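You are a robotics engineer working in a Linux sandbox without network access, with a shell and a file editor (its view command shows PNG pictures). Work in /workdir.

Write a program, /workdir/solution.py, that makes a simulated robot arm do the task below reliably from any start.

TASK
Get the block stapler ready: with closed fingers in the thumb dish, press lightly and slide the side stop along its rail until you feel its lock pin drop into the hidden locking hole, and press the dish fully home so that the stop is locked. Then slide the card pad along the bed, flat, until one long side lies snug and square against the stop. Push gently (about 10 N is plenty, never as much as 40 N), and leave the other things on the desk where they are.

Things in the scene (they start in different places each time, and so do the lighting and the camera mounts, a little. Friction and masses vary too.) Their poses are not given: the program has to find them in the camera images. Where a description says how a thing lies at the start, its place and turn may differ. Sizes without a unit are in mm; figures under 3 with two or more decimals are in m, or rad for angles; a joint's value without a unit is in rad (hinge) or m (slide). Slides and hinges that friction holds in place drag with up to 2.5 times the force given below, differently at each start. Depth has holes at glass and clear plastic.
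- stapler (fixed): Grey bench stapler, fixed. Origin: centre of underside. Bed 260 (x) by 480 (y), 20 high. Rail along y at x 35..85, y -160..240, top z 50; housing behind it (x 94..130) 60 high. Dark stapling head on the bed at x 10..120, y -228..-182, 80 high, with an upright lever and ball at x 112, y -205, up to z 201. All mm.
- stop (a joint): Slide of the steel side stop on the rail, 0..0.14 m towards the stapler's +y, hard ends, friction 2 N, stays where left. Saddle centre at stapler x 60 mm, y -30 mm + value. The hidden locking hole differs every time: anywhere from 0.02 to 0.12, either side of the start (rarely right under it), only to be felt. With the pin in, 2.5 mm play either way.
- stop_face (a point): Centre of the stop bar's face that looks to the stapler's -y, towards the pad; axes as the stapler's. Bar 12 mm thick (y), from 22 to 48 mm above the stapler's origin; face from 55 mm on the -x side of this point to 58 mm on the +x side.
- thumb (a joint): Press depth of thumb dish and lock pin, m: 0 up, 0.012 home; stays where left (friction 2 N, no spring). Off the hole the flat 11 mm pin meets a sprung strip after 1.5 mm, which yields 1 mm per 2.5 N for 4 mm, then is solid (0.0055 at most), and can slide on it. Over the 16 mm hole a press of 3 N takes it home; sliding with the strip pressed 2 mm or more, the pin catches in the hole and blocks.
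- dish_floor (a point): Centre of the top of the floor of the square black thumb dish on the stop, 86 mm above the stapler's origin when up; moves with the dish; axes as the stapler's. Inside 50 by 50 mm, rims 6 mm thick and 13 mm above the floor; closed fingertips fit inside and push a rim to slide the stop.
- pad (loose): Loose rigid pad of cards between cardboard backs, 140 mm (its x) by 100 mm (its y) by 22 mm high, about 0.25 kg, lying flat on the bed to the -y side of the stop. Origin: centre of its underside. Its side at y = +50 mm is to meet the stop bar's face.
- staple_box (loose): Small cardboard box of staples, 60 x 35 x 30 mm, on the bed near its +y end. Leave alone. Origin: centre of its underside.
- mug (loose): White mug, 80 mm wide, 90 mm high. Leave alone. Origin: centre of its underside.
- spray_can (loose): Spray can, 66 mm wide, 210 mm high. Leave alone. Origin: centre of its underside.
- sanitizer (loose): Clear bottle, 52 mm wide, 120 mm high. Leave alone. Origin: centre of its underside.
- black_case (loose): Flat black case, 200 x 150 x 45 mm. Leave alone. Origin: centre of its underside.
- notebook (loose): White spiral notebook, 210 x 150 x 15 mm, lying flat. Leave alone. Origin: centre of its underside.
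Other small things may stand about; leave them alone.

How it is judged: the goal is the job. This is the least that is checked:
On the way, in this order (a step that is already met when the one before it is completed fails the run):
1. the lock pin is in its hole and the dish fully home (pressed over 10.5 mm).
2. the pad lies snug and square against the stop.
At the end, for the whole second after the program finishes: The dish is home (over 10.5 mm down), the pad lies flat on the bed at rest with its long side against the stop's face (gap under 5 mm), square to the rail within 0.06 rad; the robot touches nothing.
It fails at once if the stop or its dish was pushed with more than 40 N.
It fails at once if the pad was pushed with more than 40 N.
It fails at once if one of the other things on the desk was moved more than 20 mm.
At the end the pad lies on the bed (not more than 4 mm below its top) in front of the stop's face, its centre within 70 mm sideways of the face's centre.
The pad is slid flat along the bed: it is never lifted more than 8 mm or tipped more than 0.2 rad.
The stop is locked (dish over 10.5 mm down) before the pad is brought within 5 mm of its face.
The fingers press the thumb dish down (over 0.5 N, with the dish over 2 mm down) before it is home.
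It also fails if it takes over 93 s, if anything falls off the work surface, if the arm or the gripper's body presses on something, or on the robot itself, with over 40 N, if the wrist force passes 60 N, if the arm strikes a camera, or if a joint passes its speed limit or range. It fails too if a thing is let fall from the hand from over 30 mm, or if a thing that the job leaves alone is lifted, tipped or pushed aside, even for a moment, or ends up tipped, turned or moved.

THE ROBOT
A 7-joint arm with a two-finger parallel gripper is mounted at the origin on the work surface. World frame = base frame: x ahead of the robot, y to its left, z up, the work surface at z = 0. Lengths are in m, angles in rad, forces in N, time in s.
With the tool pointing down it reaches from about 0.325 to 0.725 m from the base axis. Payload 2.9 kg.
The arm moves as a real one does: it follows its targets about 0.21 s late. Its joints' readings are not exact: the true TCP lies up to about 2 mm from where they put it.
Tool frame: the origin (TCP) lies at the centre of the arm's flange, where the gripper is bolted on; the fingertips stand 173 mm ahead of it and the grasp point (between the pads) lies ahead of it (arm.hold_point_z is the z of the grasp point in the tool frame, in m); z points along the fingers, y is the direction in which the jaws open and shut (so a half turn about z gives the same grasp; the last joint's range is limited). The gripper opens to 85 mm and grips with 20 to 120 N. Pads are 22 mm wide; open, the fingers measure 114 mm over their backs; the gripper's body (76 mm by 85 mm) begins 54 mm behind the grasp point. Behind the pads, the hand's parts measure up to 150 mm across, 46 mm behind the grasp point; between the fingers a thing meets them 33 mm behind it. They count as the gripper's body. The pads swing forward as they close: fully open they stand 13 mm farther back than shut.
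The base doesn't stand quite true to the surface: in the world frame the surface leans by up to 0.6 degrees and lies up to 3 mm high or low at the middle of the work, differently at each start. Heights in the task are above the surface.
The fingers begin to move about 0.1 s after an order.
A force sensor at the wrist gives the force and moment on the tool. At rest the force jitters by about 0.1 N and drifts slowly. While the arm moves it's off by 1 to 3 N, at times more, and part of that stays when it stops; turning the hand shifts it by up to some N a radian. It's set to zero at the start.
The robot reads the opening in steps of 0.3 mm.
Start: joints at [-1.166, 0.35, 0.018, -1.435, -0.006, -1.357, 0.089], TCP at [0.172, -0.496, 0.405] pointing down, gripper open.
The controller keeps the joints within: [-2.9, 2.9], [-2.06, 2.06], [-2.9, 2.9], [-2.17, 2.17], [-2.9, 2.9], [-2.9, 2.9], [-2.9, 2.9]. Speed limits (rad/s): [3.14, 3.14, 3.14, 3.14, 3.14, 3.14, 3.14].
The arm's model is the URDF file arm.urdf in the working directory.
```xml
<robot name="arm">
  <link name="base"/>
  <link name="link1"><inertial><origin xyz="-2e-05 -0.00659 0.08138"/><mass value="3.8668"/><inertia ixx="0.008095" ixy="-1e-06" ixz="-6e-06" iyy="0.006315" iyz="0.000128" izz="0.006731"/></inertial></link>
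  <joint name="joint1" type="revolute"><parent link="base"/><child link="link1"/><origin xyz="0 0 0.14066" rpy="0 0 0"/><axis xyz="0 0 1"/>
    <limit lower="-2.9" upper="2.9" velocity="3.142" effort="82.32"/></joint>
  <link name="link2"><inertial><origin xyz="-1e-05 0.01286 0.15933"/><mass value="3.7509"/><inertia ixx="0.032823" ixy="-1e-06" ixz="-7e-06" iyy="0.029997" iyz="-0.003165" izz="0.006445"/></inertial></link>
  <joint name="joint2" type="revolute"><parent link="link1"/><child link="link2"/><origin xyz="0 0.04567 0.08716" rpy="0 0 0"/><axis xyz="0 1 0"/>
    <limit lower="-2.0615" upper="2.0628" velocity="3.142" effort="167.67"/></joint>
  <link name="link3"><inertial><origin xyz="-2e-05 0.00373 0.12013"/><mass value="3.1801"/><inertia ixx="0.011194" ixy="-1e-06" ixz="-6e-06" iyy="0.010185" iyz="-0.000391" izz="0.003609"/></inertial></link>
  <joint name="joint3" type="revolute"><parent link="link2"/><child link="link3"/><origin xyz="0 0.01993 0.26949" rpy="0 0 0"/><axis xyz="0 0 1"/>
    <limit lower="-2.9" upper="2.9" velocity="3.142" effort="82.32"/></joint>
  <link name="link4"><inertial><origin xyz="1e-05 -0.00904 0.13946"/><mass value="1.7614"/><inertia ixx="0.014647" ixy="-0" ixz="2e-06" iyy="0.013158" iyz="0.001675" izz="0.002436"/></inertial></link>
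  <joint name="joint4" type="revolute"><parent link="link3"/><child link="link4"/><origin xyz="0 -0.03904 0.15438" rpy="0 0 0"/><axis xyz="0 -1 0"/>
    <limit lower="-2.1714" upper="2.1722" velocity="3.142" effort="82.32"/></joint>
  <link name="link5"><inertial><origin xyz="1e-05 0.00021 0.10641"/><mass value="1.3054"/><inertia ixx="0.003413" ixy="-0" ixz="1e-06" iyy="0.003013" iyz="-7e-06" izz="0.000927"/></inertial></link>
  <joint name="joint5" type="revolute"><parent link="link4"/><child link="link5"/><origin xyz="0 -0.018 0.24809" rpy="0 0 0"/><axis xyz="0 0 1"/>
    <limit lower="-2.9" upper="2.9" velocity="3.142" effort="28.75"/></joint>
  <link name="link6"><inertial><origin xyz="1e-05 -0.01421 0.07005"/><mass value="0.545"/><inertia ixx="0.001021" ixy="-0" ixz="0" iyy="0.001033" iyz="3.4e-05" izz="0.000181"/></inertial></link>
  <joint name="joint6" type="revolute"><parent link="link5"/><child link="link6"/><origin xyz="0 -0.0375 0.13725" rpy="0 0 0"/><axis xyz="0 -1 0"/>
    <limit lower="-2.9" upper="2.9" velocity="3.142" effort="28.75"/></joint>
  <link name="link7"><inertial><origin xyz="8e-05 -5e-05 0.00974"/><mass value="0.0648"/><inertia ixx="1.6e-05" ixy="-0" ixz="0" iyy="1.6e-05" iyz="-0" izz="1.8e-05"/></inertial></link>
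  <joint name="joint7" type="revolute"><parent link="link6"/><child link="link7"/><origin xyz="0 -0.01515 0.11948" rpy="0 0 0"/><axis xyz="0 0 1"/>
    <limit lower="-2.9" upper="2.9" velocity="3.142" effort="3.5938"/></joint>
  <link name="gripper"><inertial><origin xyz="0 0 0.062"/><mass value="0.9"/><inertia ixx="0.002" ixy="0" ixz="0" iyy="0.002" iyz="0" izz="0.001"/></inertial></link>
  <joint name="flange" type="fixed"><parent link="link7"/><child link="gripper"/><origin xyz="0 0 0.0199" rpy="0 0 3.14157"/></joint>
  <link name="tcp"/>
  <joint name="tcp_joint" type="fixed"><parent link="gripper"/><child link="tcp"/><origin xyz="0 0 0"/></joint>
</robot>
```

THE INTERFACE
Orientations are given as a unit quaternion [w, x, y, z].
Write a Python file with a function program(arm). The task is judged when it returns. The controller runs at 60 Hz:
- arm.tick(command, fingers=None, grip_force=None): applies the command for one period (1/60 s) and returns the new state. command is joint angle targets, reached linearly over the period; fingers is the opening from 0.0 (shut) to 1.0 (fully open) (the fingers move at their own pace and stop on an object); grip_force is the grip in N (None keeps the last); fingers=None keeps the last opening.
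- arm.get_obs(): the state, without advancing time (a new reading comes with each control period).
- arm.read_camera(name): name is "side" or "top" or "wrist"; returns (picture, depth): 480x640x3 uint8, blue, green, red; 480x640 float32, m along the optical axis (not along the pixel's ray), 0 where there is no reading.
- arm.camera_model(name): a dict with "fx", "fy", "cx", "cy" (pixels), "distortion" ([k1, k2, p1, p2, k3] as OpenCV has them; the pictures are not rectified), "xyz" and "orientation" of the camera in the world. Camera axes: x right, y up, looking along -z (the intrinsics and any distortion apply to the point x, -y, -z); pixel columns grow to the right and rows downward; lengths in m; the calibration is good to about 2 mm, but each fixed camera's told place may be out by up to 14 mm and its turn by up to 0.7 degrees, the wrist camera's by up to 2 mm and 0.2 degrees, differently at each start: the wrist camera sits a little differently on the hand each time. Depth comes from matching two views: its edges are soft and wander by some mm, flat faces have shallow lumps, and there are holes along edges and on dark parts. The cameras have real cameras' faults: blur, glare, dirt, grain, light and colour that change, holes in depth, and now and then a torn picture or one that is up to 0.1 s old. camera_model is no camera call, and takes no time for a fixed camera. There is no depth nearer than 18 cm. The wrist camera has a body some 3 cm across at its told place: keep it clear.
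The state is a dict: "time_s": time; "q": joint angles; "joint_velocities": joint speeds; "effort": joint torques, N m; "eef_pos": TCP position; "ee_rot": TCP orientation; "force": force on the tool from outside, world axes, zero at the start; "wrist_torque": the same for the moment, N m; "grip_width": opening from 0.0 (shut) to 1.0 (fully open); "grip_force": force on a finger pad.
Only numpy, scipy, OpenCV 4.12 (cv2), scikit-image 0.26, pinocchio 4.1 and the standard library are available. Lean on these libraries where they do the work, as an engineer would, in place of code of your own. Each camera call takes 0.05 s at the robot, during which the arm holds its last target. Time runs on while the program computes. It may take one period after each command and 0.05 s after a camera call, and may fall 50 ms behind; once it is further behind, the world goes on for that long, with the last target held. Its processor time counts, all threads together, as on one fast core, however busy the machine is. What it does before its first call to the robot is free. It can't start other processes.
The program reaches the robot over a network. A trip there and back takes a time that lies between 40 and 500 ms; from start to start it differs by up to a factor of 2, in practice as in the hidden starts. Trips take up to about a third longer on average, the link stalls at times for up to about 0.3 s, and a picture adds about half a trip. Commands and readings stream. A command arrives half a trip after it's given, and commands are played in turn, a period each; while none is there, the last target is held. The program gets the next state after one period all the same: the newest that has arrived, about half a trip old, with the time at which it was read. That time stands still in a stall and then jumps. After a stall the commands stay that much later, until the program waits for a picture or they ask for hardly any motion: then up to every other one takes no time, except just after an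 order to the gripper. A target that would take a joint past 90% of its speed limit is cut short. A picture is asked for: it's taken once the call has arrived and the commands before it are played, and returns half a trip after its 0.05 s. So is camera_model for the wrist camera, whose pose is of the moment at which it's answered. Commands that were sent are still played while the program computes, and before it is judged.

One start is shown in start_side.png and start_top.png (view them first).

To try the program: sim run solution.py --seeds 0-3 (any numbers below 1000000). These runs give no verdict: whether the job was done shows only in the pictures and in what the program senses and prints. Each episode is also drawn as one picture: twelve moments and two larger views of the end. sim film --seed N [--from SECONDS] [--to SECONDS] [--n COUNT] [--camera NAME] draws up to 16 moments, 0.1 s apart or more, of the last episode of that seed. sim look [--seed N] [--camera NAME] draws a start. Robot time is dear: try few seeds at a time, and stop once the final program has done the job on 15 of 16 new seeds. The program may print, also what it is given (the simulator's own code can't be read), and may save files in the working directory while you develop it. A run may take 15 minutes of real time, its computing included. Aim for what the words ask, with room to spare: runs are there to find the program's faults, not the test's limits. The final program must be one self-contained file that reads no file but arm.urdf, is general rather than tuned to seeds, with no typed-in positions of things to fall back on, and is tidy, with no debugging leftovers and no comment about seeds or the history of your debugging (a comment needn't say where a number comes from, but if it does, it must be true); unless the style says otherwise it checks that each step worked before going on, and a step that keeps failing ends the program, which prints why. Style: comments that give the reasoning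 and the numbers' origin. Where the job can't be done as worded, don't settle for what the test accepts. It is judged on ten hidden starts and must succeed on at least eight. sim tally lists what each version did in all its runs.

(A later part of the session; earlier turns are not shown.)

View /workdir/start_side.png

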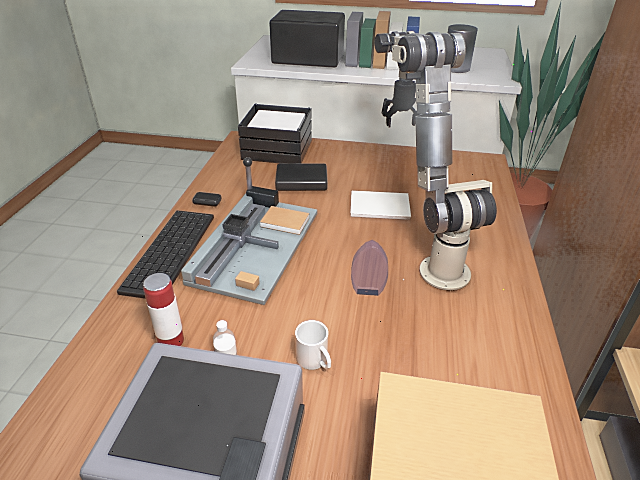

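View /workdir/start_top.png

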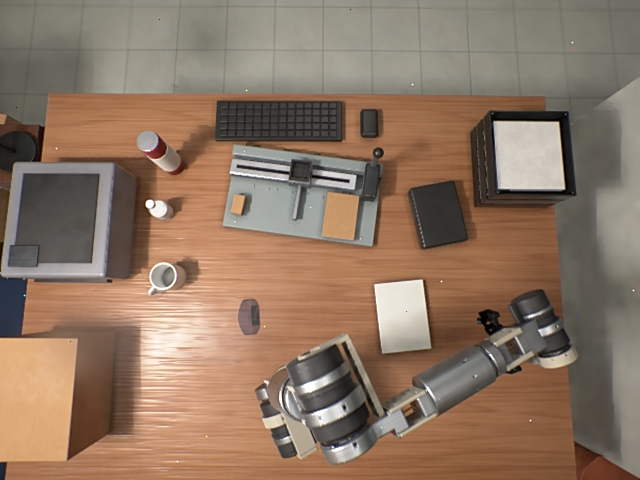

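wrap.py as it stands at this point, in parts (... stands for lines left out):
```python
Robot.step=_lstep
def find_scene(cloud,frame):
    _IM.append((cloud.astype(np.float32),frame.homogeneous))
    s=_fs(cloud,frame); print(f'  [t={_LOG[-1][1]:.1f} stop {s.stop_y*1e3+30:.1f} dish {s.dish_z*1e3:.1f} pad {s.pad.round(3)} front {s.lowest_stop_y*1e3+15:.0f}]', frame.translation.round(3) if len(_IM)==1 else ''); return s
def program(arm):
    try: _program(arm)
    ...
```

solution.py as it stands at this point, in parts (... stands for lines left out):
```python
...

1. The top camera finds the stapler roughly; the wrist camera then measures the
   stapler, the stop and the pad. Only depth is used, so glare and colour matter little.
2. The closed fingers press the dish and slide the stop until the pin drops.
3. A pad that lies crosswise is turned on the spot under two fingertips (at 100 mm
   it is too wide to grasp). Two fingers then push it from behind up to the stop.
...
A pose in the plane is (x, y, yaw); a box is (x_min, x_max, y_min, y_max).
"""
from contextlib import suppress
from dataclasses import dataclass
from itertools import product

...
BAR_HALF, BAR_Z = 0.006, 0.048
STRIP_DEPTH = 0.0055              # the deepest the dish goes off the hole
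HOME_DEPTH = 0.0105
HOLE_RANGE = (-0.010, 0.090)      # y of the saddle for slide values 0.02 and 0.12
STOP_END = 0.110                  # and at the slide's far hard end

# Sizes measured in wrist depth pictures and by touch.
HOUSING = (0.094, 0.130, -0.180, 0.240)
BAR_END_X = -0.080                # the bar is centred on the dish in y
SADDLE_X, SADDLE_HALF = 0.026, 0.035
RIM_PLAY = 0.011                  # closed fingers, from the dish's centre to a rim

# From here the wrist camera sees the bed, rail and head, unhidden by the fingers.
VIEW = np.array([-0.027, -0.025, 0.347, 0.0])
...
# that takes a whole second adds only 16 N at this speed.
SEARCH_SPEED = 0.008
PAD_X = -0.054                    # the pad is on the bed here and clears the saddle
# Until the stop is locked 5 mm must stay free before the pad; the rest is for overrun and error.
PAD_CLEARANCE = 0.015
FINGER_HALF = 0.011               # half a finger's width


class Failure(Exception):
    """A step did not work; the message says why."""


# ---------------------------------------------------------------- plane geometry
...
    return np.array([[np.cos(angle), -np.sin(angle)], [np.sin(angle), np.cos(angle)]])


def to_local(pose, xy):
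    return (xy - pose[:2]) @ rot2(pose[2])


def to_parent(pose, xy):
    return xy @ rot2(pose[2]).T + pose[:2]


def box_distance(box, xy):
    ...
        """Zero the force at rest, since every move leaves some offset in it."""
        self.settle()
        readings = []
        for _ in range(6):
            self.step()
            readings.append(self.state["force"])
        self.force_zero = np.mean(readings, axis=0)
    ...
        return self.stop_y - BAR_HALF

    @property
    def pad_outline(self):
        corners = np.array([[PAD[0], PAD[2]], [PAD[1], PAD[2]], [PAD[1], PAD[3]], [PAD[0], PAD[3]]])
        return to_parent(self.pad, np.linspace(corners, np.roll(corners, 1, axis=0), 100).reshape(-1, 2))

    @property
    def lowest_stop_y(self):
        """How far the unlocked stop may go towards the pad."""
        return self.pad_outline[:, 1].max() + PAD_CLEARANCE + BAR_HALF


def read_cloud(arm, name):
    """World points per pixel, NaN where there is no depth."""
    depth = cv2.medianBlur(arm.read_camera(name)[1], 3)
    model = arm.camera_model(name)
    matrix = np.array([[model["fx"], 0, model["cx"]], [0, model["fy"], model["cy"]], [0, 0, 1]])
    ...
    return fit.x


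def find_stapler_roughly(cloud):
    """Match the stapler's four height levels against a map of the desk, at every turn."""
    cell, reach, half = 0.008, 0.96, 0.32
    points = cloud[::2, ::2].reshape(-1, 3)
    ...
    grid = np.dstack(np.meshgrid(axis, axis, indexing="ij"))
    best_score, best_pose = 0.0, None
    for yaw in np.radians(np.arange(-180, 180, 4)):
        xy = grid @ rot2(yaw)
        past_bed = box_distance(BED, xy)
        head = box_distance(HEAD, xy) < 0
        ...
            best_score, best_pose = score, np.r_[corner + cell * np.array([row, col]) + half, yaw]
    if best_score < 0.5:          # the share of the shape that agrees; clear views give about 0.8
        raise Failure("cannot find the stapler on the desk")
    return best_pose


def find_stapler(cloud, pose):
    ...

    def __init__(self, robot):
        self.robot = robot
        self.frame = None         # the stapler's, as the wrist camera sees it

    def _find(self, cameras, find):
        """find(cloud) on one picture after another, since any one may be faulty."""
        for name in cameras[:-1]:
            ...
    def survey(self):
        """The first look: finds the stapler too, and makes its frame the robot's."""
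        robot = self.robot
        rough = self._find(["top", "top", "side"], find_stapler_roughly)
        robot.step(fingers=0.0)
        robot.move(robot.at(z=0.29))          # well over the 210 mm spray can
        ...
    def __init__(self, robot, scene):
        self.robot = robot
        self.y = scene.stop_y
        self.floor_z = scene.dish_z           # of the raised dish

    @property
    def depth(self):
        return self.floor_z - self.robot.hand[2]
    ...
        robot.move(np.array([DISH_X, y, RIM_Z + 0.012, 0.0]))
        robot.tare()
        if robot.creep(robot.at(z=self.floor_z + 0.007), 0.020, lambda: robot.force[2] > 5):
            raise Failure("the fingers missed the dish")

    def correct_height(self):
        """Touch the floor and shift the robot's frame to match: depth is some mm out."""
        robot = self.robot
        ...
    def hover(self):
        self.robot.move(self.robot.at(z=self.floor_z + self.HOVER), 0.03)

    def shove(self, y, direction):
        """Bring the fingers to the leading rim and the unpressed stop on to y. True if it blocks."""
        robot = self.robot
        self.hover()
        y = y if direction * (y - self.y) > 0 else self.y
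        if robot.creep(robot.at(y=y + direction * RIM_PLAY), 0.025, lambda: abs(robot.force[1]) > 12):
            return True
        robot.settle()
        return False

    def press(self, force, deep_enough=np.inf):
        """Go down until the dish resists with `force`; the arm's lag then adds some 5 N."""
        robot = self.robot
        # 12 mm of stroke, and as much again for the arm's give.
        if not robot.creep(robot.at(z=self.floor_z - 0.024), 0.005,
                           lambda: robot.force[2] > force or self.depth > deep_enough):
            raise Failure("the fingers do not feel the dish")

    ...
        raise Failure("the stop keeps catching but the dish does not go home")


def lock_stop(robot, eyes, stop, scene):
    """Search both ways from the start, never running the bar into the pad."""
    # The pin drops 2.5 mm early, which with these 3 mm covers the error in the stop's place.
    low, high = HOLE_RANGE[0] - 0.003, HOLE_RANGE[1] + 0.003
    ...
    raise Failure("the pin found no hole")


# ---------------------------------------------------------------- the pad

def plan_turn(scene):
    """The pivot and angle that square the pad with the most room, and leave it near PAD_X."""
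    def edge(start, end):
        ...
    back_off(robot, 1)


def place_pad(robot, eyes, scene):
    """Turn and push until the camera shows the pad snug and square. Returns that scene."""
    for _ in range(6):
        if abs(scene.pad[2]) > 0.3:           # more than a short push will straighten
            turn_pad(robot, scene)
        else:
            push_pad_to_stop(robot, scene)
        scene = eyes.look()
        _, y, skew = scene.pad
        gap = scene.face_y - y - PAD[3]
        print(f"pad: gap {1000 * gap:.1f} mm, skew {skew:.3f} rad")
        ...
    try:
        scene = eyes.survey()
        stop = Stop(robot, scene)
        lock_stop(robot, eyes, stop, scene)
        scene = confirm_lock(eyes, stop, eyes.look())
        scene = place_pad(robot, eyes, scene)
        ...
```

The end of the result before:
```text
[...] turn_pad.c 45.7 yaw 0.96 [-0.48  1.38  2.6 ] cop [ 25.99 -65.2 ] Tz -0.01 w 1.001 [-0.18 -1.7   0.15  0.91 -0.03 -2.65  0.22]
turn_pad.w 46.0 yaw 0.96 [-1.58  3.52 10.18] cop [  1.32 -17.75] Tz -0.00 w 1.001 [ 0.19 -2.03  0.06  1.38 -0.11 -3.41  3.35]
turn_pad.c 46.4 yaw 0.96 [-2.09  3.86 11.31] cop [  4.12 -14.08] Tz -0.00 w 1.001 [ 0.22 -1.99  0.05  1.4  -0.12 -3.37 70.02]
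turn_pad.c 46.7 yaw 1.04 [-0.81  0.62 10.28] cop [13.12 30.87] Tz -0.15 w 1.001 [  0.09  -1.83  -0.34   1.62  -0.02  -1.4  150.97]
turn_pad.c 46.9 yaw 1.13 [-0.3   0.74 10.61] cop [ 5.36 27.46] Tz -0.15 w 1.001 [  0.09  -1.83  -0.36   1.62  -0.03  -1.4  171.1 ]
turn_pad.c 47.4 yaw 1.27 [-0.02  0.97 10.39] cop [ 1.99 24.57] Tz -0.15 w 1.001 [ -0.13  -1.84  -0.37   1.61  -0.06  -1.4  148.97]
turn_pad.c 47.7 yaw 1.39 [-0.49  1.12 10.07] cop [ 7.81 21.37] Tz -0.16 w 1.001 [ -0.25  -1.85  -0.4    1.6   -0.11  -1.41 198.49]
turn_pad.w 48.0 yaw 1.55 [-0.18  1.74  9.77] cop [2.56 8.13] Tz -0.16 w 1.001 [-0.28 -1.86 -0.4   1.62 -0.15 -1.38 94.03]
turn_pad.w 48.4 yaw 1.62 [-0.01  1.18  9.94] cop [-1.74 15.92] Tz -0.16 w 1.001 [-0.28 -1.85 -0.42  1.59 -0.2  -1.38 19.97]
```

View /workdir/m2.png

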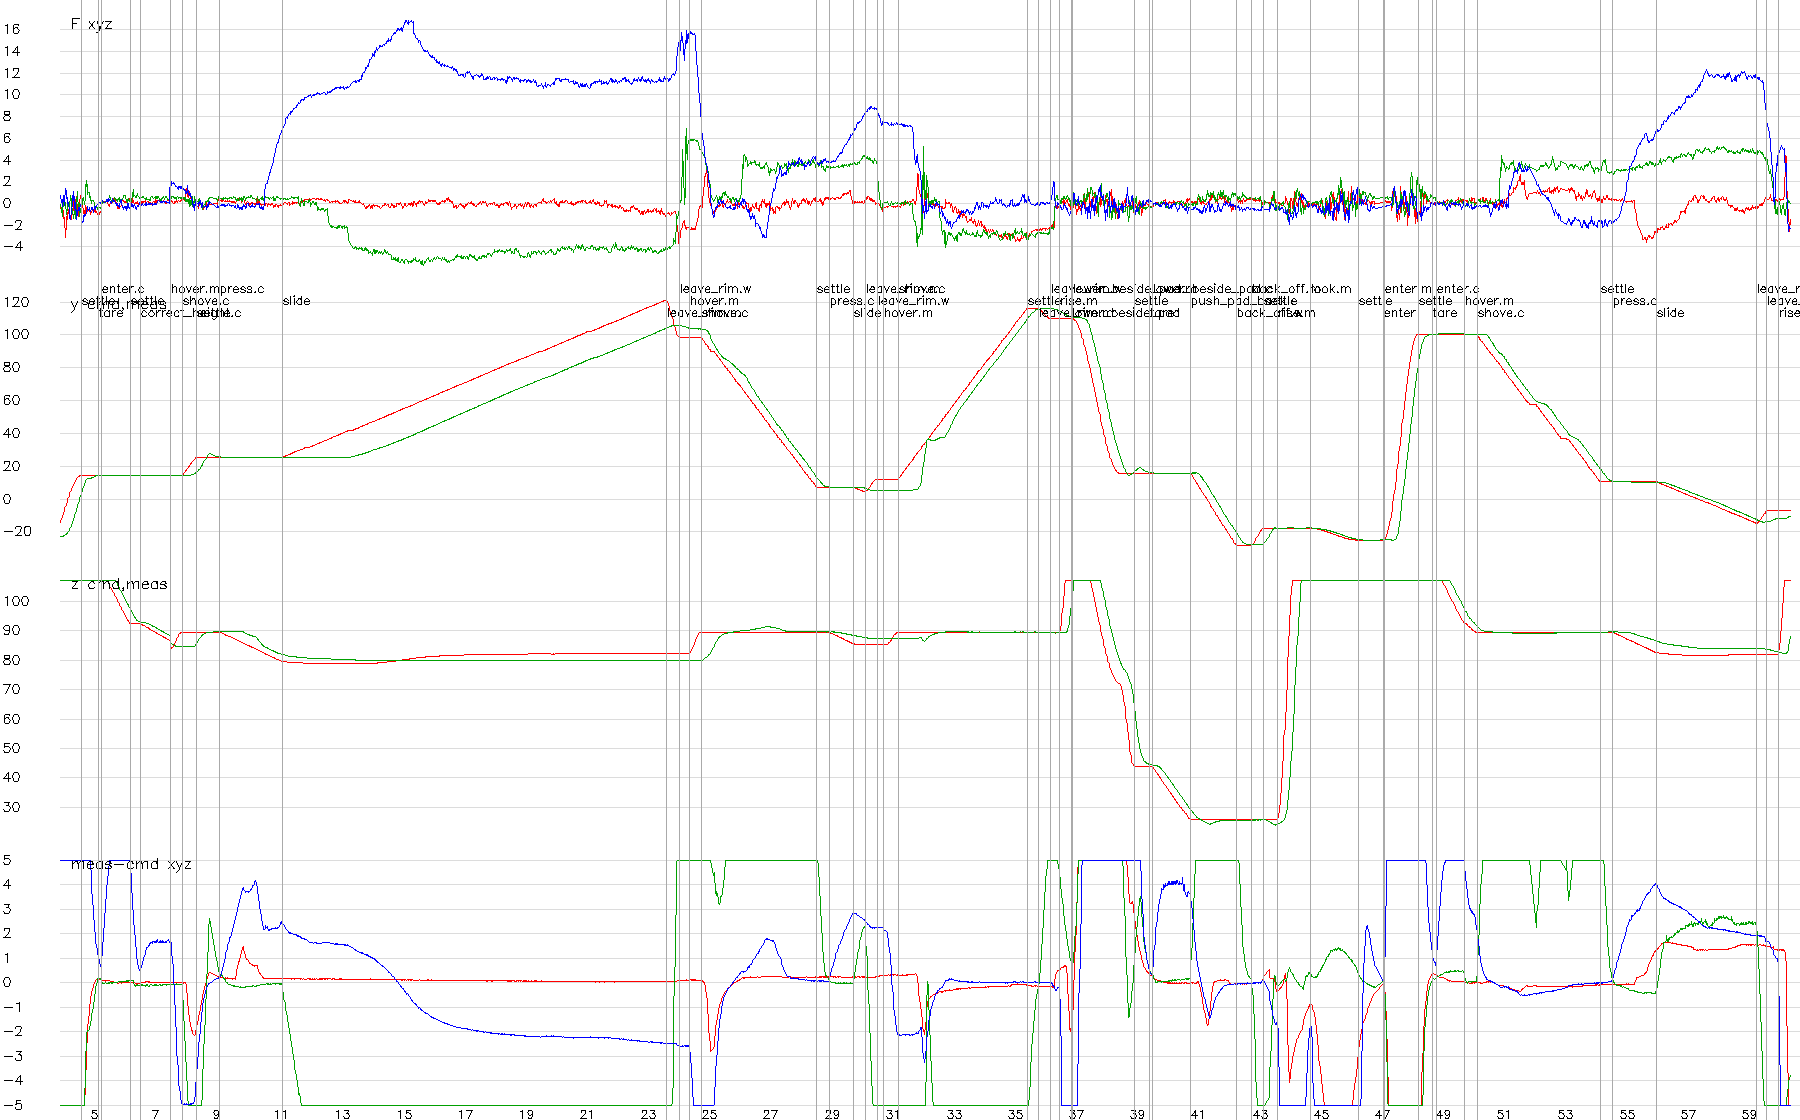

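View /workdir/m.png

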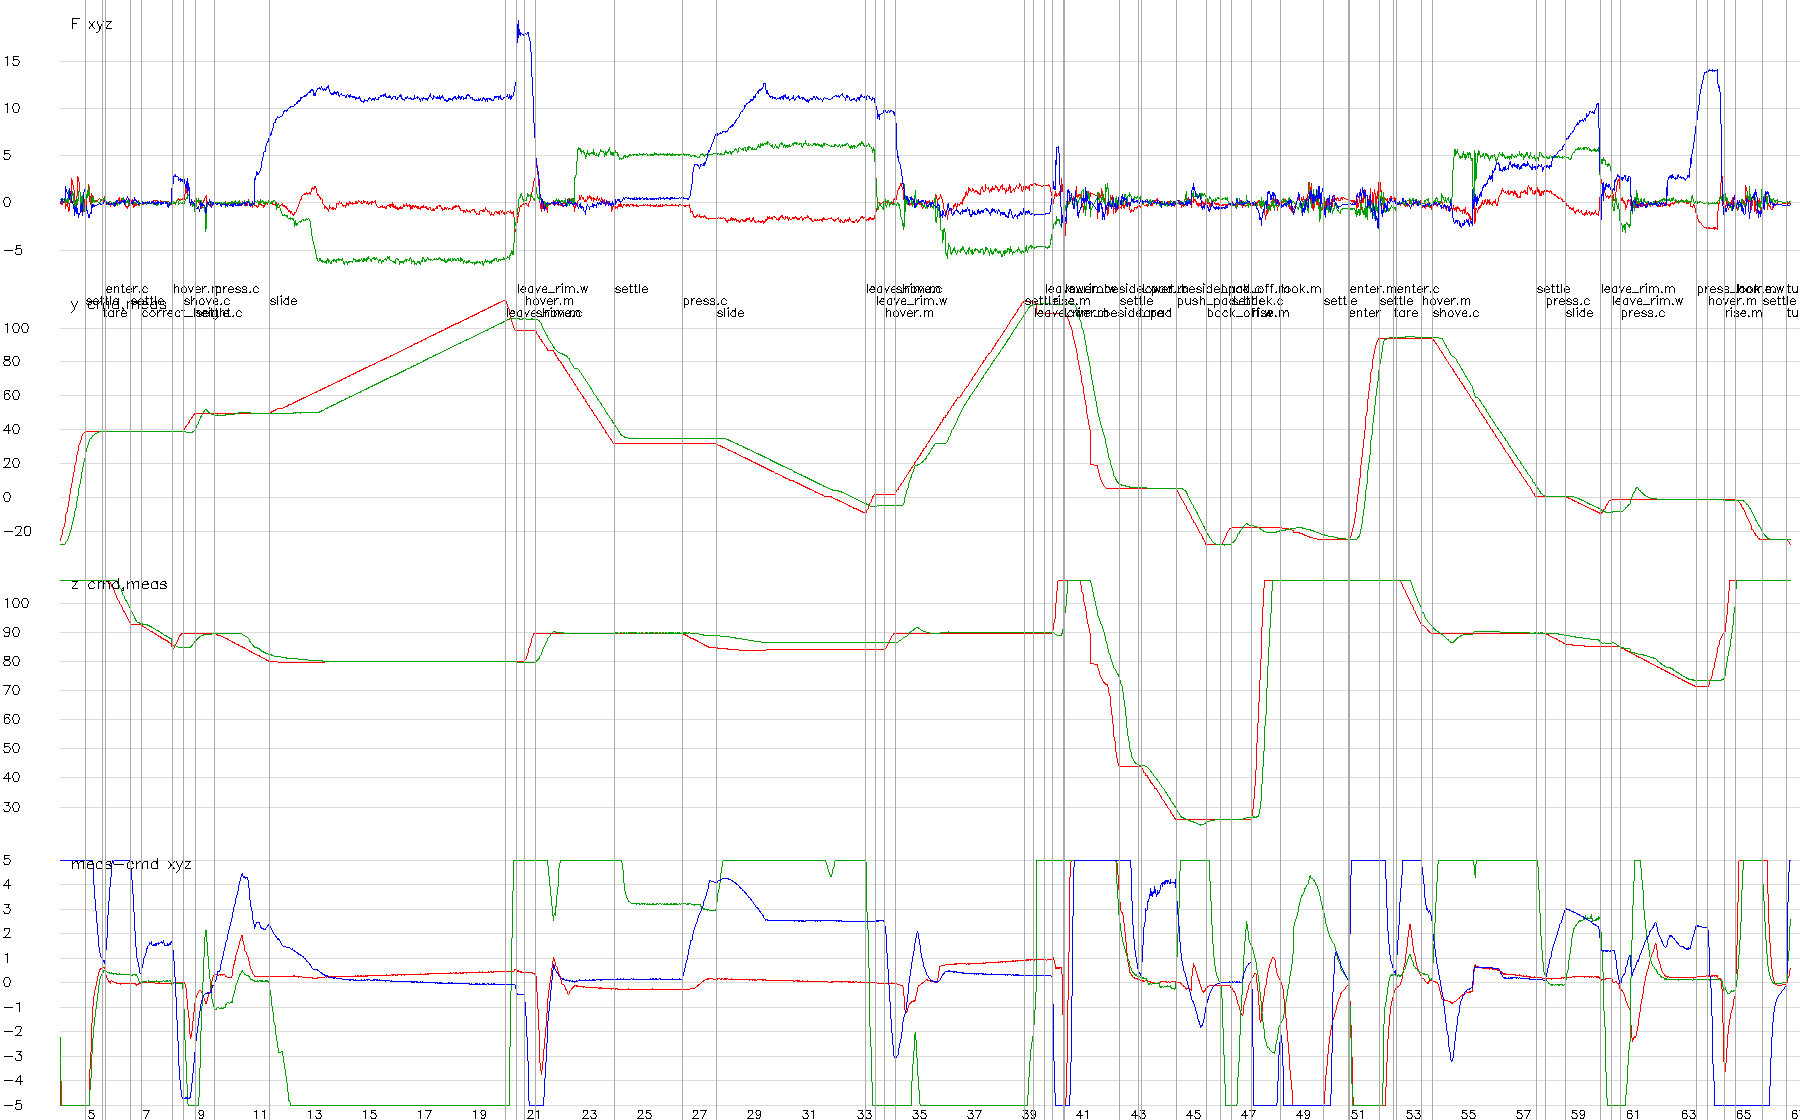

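```bash
cd /workdir; cp solution.py v1_solution.py; python - <<'E'
s=open('solution.py').read()
def rep(a,b):
    global s
    assert s.count(a)==1,a
    s=s.replace(a,b)
def between(a,b,new):
    global s
    i=s.index(a); j=s.index(b,i) if b else len(s)
    s=s[:i]+new+s[j:]
between('2. The closed fingers','Units are','''2. A pad that lies crosswise reaches into the stop's travel and could not be turned next
   to a locked stop. It is first pushed round and out of the way, never towards the stop.
3. The closed fingers press the dish and slide the stop until the pin drops.
4. Two fingers push the pad up to the stop (at 100 mm it is too wide to grasp).

''')
rep('''HOLE_RANGE = (-0.010, 0.090)      # y of the saddle for slide values 0.02 and 0.12
STOP_END = 0.110                  # and at the slide's far hard end
''','''LEVER, LEVER_Z = (0.097, 0.127, -0.220, -0.190), 0.201    # with room for its ball
FINGER_HALF = 0.011               # half a finger's width
FULL_OPENING = 0.085
# The saddle's y for slide values 0.02 and 0.12, widened by 3 mm. With the 2.5 mm by
# which the pin drops early, that covers the error in the stop's measured place.
SEARCH_LOW, SEARCH_HIGH = -0.013, 0.093
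''')
rep('''RIM_PLAY = 0.011                  # closed fingers, from the dish's centre to a rim
''','''RIM_PLAY = 0.012                  # closed fingers on the floor, from the dish's centre to a rim
''')
between("# Until the stop is locked","\n\nclass Failure",'''# Until the stop is locked, 5 mm must stay free before the pad. The sliding stop may
# overrun by up to 10 mm, and the rest is for the camera's error.
PAD_FRONT_LIMIT = SEARCH_LOW - BAR_HALF - 0.020
SKEW_LIMIT = 0.3                  # the last, straight push takes out this much
PUSH_Z = (BED_Z + PAD_Z) / 2      # fingertips half way up the pad's side
LANDING_GAP = 0.008               # between the pad and the fingers that come down beside it
''')
rep('''def to_local(pose, xy):
    return (xy - pose[:2]) @ rot2(pose[2])


def to_parent(pose, xy):
    return xy @ rot2(pose[2]).T + pose[:2]
''','''def turned(xy, angle):
    x, y, cos, sin = xy[..., 0], xy[..., 1], np.cos(angle), np.sin(angle)
    return np.stack([cos * x - sin * y, sin * x + cos * y], axis=-1)


def to_local(pose, xy):
    return turned(xy - pose[..., :2], -pose[..., 2])


def to_parent(pose, xy):
    return turned(xy, pose[..., 2]) + pose[..., :2]


def box_outline(box, spacing=0.004):
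    corners = np.array([[box[0], box[2]], [box[1], box[2]], [box[1], box[3]], [box[0], box[3]]])
    return np.vstack([np.linspace(a, b, 2 + int(np.linalg.norm(b - a) / spacing))
                      for a, b in zip(corners, np.roll(corners, 1, axis=0))])
''')
between('def rot2','def turned','')
rep('xy = grid @ rot2(yaw)','xy = turned(grid, -yaw)')
between('''    @property
    def pad_outline''','\n\ndef read_cloud','''    @property
    def pad_outline(self):
        return to_parent(self.pad, box_outline(PAD))

    @property
    def pad_front(self):
        return self.pad_outline[:, 1].max()
''')
rep('''def find_stapler_roughly(cloud):
    """Match the stapler's four height levels against a map of the desk, at every turn."""''','''def survey_desk(cloud):
    """The stapler's rough pose, and points (x, y, z) on the things that stand near it.

    The stapler's four height levels are matched against a map of the desk, at every turn.
    """''')
rep('''    return best_pose
''','''
    # Taken relative to the stapler, these are free of the camera's own error.
    tall = (heights > 0.020) & (heights < 0.25)
    xy = to_local(best_pose, corner + cell * (np.argwhere(tall) + 0.5))
    near = np.abs(box_distance(BED, xy) - 0.075) < 0.050      # not the bed's own soft edge
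    return best_pose, np.c_[xy, heights[tall]][near]
''')
rep('''rough = self._find(["top", "top", "side"], find_stapler_roughly)''','''rough, self.clutter = self._find(["top", "top", "side"], survey_desk)''')
rep('''as the wrist camera sees it
''','''as the wrist camera sees it
        self.clutter = None
''')
rep('''        self.floor_z = scene.dish_z           # of the raised dish
''','''        self.floor_z = scene.dish_z           # of the raised dish
        self.touched = False
''')
between('    def correct_height','    def hover','''        if not self.touched:
            self._correct_height()

    def _correct_height(self):
        """Touch the floor and shift the robot's frame to match: depth is some mm out."""
        robot = self.robot
        robot.settle()
        # The dish needs at least 2 N to move, so it is still up at 1.5 N.
        if not robot.creep(robot.at(z=self.floor_z - 0.012), 0.006, lambda: robot.force[2] > 1.5):
            raise Failure("the fingers do not feel the dish")
        if self.depth < -0.009:
            raise Failure("the fingers landed on the dish's rim")
        robot.set_frame(robot.frame * pin.SE3(np.eye(3), np.array([0.0, 0.0, -self.depth])))
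        self.touched = True

''')
rep('''missed the dish")

        if not''','''missed the dish")
        if not''')
between('    def shove','    def press(','''    def shove(self, y, direction):
        """Bring the unpressed stop on to y, if it is not there yet. True if it blocks."""
        robot = self.robot
        self.hover()
        if direction * (y - self.y) > 0.002:
            if robot.creep(robot.at(y=y + direction * RIM_PLAY), 0.025, lambda: abs(robot.force[1]) > 12):
                return True
            robot.wait(0.3)
            self.y = y
        # The fingers have a shoulder 7 mm up and 6 mm wide. Ease off the rim, or it would
        # come down on the rim and the hand's height would not tell the dish's depth.
        robot.move(robot.at(y=self.y + direction * (RIM_PLAY - 0.007)), 0.03)
        robot.settle()
        return False

''')
between('def lock_stop','# ---------------------------------------------------------------- the pad','''def lock_stop(stop, scene):
    """Search both ways from the start; the longer way first, as the hole is likelier there."""
    start, overlap = scene.stop_y, 0.004
    up = (max(start - overlap, SEARCH_LOW), SEARCH_HIGH)
    down = (min(start + overlap, SEARCH_HIGH), SEARCH_LOW)
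    spans = sorted([(up[1] - up[0], up), (down[0] - down[1], down)], reverse=True)
    stop.enter(start)
    if not any(stop.search(*span) for length, span in spans if length > 0):
        raise Failure("the pin found no hole")


''')
between('def plan_turn','def place_pad','''def obstacle_points(scene, clutter):
    """Points (x, y, top) on the outlines of all that the pad and the hand must pass."""
    y = scene.stop_y
    boxes = [(RAIL, RAIL_Z), (HEAD, HEAD_Z), (LEVER, LEVER_Z),
             ((SADDLE_X, HOUSING[0], y - SADDLE_HALF, y + SADDLE_HALF), RIM_Z),
             ((BAR_END_X, RAIL[0], scene.face_y - 0.006, y), BAR_Z)]    # keeps the pad off the face
    outlines = [(box_outline(box, 0.006), top) for box, top in boxes]
    return np.vstack([clutter] + [np.c_[xy, np.full(len(xy), top)] for xy, top in outlines])


def room(poses, box, obstacles, bottom):
    """For each pose, the distance from a box, which begins at height `bottom`, to the obstacles."""
    points = obstacles[obstacles[:, 2] > bottom, :2]
    return box_distance(box, to_local(poses[:, None], points)).min(axis=1)


def stable_pushes(pad, half_gap):
    """Yield (pad poses, hand poses) of the arcs along which two fingers can push the pad.

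    A slowly pushed slab moves along the force, and its path bends by (the force's lever
    about its centre) / c^2, where c is the mean radius of its underside. If that force's
    line passes between the fingers, at a slant that their friction can hold, the pad
    moves as if it were fixed to the hand. The first hand pose is where it comes down.
    """
    c = 0.048                                 # 46 mm for an even 140 x 100 mm slab, rounded up
    span = half_gap + 0.007                   # to the fingertips' outer edges
    slants = np.radians([-30, -15, 0, 15, 30])                # the fingers held 0.6 when measured
    bends = [0.0] + [sign / radius for sign in (1, -1) for radius in (0.036, 0.042, 0.05, 0.065, 0.09, 0.15)]
    for side, slant, bend in product(range(4), slants, bends):
        # x points from the pushed side into the pad, y along that side.
        depth, half_length = (PAD[1], PAD[3]) if side % 2 == 0 else (PAD[3], PAD[1])
        line = -(c * c * bend + depth * np.sin(slant)) / np.cos(slant)
        limit = half_length - half_gap - 0.008                # both fingers stay on the side
        middle = np.clip(line, -limit, limit)
        if abs(line - middle) > span - 0.008:
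            continue
        hand = np.array([-depth - FINGER_HALF, middle])
        heading = np.array([np.cos(slant), np.sin(slant)])
        # 50 steps, in each of which the hand goes 5 mm.
        step = 0.005 / np.linalg.norm(heading + bend * turned(hand, np.pi / 2))
        turn = bend * step * np.arange(51)
        normal = pad[2] + side * np.pi / 2 + turn
        moves = step * turned(heading, (normal[1:] + normal[:-1]) / 2)
        centre = pad[:2] + np.vstack([[0, 0], np.cumsum(moves, axis=0)])
        hands = np.c_[centre + turned(hand, normal), normal]
        landing = np.r_[to_parent(hands[0], np.array([-LANDING_GAP, 0])), normal[0]]
        yield np.c_[centre, pad[2] + turn], np.vstack([landing, hands])


def plan_push(scene, clutter, opening):
    """The hand poses of the free push that leaves the pad best placed for the last, straight one."""
    obstacles = obstacle_points(scene, clutter)
    half_gap = opening * FULL_OPENING / 2
    fingers, links = half_gap + 0.014, half_gap / 2 + 0.046
    # The hand as three boxes, each from its own height up: fingers, links, body with camera.
    hand_parts = [((-0.014, 0.014, -fingers, fingers), BED_Z),
                  ((-0.022, 0.022, -links, links), 0.060),
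                  ((-0.045, 0.110, -0.075, 0.075), 0.110)]

    def badness(pads):
        """In m; a radian of skew counts as 0.1 m."""
        x, y, skew = pads[:, 0], pads[:, 1], np.abs(half_turn(pads[:, 2]))
        front = y + PAD[1] * np.sin(skew) + PAD[3] * np.cos(skew)
        return (0.1 * skew + 0.2 * np.maximum(0, skew - SKEW_LIMIT / 2) + np.abs(x - PAD_X)
                + 2 * np.maximum(0, front - PAD_FRONT_LIMIT + 0.008)
                + np.maximum(0, -0.150 - y))  # leaves room for the fingers behind it

    best_cost, best_hands = badness(scene.pad[None])[0], None
    for pads, hands in stable_pushes(scene.pad, half_gap):
        costs = badness(pads) + 0.0002 * np.arange(len(pads))
        if costs.min() >= best_cost:
            continue
        pad_room = room(pads, PAD, obstacles, BED_Z)
        free = (pad_room > min(0.003, pad_room[0] - 0.001)) & (box_distance(BED, pads[:, :2]) < -0.040)
        # A half turn of the hand keeps the last joint in its range.
        hands[:, 2] += half_turn(hands[20, 2]) - hands[20, 2]
        hand_free = np.abs(hands[:, 2]) < 2.1
        for box, bottom in hand_parts:
            hand_free &= room(hands, box, obstacles, bottom) > 0.004
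        costs[~np.logical_and.accumulate(free & hand_free[1:] & hand_free[0])] = np.inf
        last = np.argmin(costs)
        if last > 0 and costs[last] < best_cost:
            best_cost, best_hands = costs[last], hands[:last + 2]
    if best_hands is None:
        raise Failure("there is no room to move the pad")
    return best_hands


def lower_beside_pad(robot, pose, opening):
    robot.step(fingers=opening)
    robot.move(np.r_[pose[:2], CLEAR_Z, pose[2]])
    robot.move(robot.at(z=BAR_Z + 0.004), 0.12)
    robot.tare()
    if robot.creep(robot.at(z=PUSH_Z - tip_setback(opening)), 0.020, lambda: robot.force[2] > 5):
        raise Failure("no room for the fingers beside the pad")


def back_off(robot, way):
    """Take the fingers off the pad's side before they rise, so that they cannot lift it."""
    robot.wait(0.5)
    robot.move(robot.at(*(robot.hand[:2] + way)), 0.04)
    robot.settle()


def rearrange_pad(robot, eyes, scene):
    """One planned push; returns the new scene. It needs only about 1 N, so the arm tracks well."""
    opening = 0.5
    hands = plan_push(scene, eyes.clutter, opening)
    lower_beside_pad(robot, hands[0], opening)
    for pose in hands[1:]:
        if robot.creep(robot.at(x=pose[0], y=pose[1], yaw=pose[2]), 0.045,
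                       lambda: np.linalg.norm(robot.force) > 8):
            break                             # it has met something; the next look tells more
    back_off(robot, turned(hands[0, :2] - hands[1, :2], robot.target[3] - hands[0, 2]) / 2)
    scene = eyes.look()
    print(f"pad moved: skew {scene.pad[2]:.2f} rad")
    return scene


def clear_the_way(robot, eyes, stop, scene):
    """Turn the pad lengthwise and get it out of the stop's travel, if need be."""
    def ready():
        return scene.pad_front < PAD_FRONT_LIMIT and abs(scene.pad[2]) < np.pi / 4

    if not ready() and scene.face_y - scene.pad_front < 0.055:
        # The fingers need room between the pad and the bar. The search can then run one way.
        stop.enter(scene.stop_y)
        stop.shove(SEARCH_HIGH + 0.012, 1)
        robot.rise()
        scene = replace(scene, stop_y=stop.y - 0.006)         # it may trail by a finger's shoulder
    for _ in range(3):
        if not ready():
            scene = rearrange_pad(robot, eyes, scene)
    if not ready():
        raise Failure("the pad stays in the stop's way")
    return scene


def push_pad_to_stop(robot, scene):
    """Push the pad's back with two spread fingers, which square it, until it bears on the stop."""
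    opening, outer = 0.7, 0.043               # the fingers' backs are then 43 mm off the axis
    # The hand's links reach some 60 mm from its axis and have to pass the stapling head.
    x = min(scene.pad[0], HEAD[0] - 0.065)
    edge = scene.pad_outline
    begin = edge[np.abs(edge[:, 0] - x) < outer, 1].min() - FINGER_HALF - LANDING_GAP
    lower_beside_pad(robot, np.array([x, begin, np.pi / 2]), opening)

    snug = scene.face_y - (PAD[3] - PAD[2]) - FINGER_HALF
    near = max(begin, snug - 0.008)
    # Steer towards PAD_X, but so slightly that both fingers stay on the pad.
    x += np.clip(PAD_X - scene.pad[0], -0.1 * (near - begin), 0.1 * (near - begin))

    def bears():
        return robot.force[1] < -7            # enough to take up the locked stop's play as well

    # The target may have to pass the snug place by the stop's play and the arm's give.
    if not (robot.creep(robot.at(x=x, y=near), 0.035, bears)
            or robot.creep(robot.at(y=snug + 0.035), 0.007, bears)):
        raise Failure("the pad does not come to bear on the stop")
    back_off(robot, np.array([0, -0.010]))


''')
between('''    for _ in range(6):
        if abs(scene.pad''','        _, y, skew','''    for _ in range(5):
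        if abs(scene.pad[2]) > SKEW_LIMIT:
            scene = rearrange_pad(robot, eyes, scene)
            continue
        push_pad_to_stop(robot, scene)
        scene = eyes.look()
''')
rep('''        lock_stop(robot, eyes, stop, scene)
''','''        lock_stop(stop, clear_the_way(robot, eyes, stop, scene))
''')
rep('import dataclass','import dataclass, replace')
open('solution.py','w').write(s)
E
sed -i 's/s.lowest_stop_y\*1e3+15/s.pad_front*1e3+36/' wrap.py
cat > t2.py <<'E'
from solution import *
import pickle,glob,time
o=pickle.load(open(sorted(glob.glob('data/p1*'))[-1],'rb'))
class A:
    def read_camera(s,n): return o[n][0]
    def camera_model(s,n): return o[n][1]
p,cl=survey_desk(read_cloud(A(),'top')); print(p,len(cl),cl.round(3)[::6])
ims=[]
def draw(sc,h):
    im=np.full((330,460,3),255,np.uint8); P=lambda xy:np.c_[170-xy[:,1]*1e3,140-xy[:,0]*1e3].astype(np.int32)
    for q in P(obstacle_points(sc,cl)): cv2.circle(im,tuple(map(int,q)),1,(0,0,0))
    cv2.polylines(im,[P(box_outline(BED))],True,(180,180,180))
    cv2.polylines(im,[P(sc.pad_outline)],True,(255,0,0))
    rel=to_local(h[1],sc.pad[:2]); end=np.r_[to_parent(h[-1],rel),sc.pad[2]+h[-1,2]-h[1,2]]
    cv2.polylines(im,[P(to_parent(end,box_outline(PAD)))],True,(0,160,0))
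    for q in list(h[::8])+[h[-1]]: cv2.polylines(im,[P(to_parent(q,box_outline((-.011,.011,-.035,.035))))],True,(0,0,255))
    ims.append(im); end[2]=half_turn(end[2]); return end
for pad,st in [((-.067,-.039,1.561),.099),((-.053,-.108,-1.456),.083),((-.054,-.106,1.513),.027),((-.051,-.085,-1.251),.099),((-.056,-.084,-1.559),.099),((-.064,-.083,-1.557),.099),((-.0564,-.1032,1.333),.09),((-.05,-.005,1.4),.099),((-.05,-.12,1.3),.02),((-.05,-.12,-1.3),.02)]:
    sc=Scene(st,.086,np.array(pad)); print(pad,st)
    for k in range(3):
        t=time.process_time()
        try: h=plan_push(sc,cl,.5)
        except Failure as f: print(f); break
        e=draw(sc,h); sc=Scene(st,.086,e); print('   ',e.round(3),len(h),'front',round(sc.pad_front-PAD_FRONT_LIMIT,3),'yaw',h[[0,-1],2].round(2),round(time.process_time()-t,2))
        if sc.pad_front<PAD_FRONT_LIMIT and abs(e[2])<.3: break
while len(ims)%4: ims.append(ims[0]*0)
cv2.imwrite('m.png',np.vstack([np.hstack(ims[i:i+4]) for i in range(0,len(ims),4)]))
E
python t2.py
```

View /workdir/m.png

```text
[ 0.48627473  0.10989611 -0.20943951] 132 [[-0.247 -0.359  0.132]
 [-0.229 -0.364  0.04 ]
 [-0.239 -0.317  0.129]
 [-0.233 -0.307  0.129]
 [-0.219 -0.296  0.038]
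 [-0.229 -0.249  0.127]
 [-0.218 -0.263  0.127]
 [-0.212 -0.254  0.112]
 [-0.232  0.151  0.047]
 [-0.225  0.193  0.033]
 [-0.219  0.203  0.046]
 [-0.214  0.22   0.046]
 [-0.047  0.28   0.12 ]
 [-0.062  0.351  0.024]
 [-0.045  0.346  0.048]
 [ 0.077  0.348  0.041]
 [ 0.085  0.349  0.209]
 [ 0.093  0.351  0.209]
 [ 0.103  0.345  0.207]
 [ 0.112  0.339  0.208]
 [ 0.12   0.34   0.202]
 [ 0.126  0.35   0.198]]
(-0.067, -0.039, 1.561) 0.099
    [-0.052 -0.097  0.002] 39 front -0.008 yaw [-1.58  0.  ] 0.06
(-0.053, -0.108, -1.456) 0.083
    [-0.09  -0.144 -0.143] 29 front -0.045 yaw [0.11 1.43] 0.09
(-0.054, -0.106, 1.513) 0.027
    [-0.054 -0.146 -0.466] 28 front -0.03 yaw [-1.63 -0.47] 0.11
    [-0.065 -0.158  0.002] 12 front -0.069 yaw [-2.04 -1.57] 0.08
(-0.051, -0.085, -1.251) 0.099
    [-0.08  -0.125  0.014] 28 front -0.035 yaw [0.32 1.58] 0.09
(-0.056, -0.084, -1.559) 0.099
    [-0.051 -0.126 -0.307] 30 front -0.018 yaw [-1.56 -0.31] 0.05
    [-0.063 -0.141 -0.004] 9 front -0.052 yaw [-1.88 -1.58] 0.08
(-0.064, -0.083, -1.557) 0.099
    [-0.056 -0.128 -0.17 ] 33 front -0.028 yaw [-1.56 -0.17] 0.02
(-0.0564, -0.1032, 1.333) 0.09
    [-0.058 -0.152 -0.333] 35 front -0.043 yaw [-1.81 -0.33] 0.1
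    [-0.065 -0.161 -0.005] 9 front -0.071 yaw [-1.9  -1.58] 0.08
(-0.05, -0.005, 1.4) 0.099
    [-0.039 -0.016  1.233] 6 front 0.106 yaw [-0.17 -0.34] 0.16
    [-0.04  -0.013  1.194] 3 front 0.109 yaw [1.23 1.19] 0.17
    [-0.04  -0.01   1.159] 3 front 0.113 yaw [1.19 1.16] 0.17
(-0.05, -0.12, 1.3) 0.02
    [-0.066 -0.186  0.843] 19 front -0.062 yaw [1.3  0.84] 0.14
    [-0.056 -0.156  0.632] 10 front -0.035 yaw [0.84 0.63] 0.12
    [-0.05  -0.146  0.333] 9 front -0.036 yaw [0.63 0.33] 0.08
(-0.05, -0.12, -1.3) 0.02
    [-0.085 -0.147  0.008] 29 front -0.057 yaw [0.27 1.58] 0.1
```

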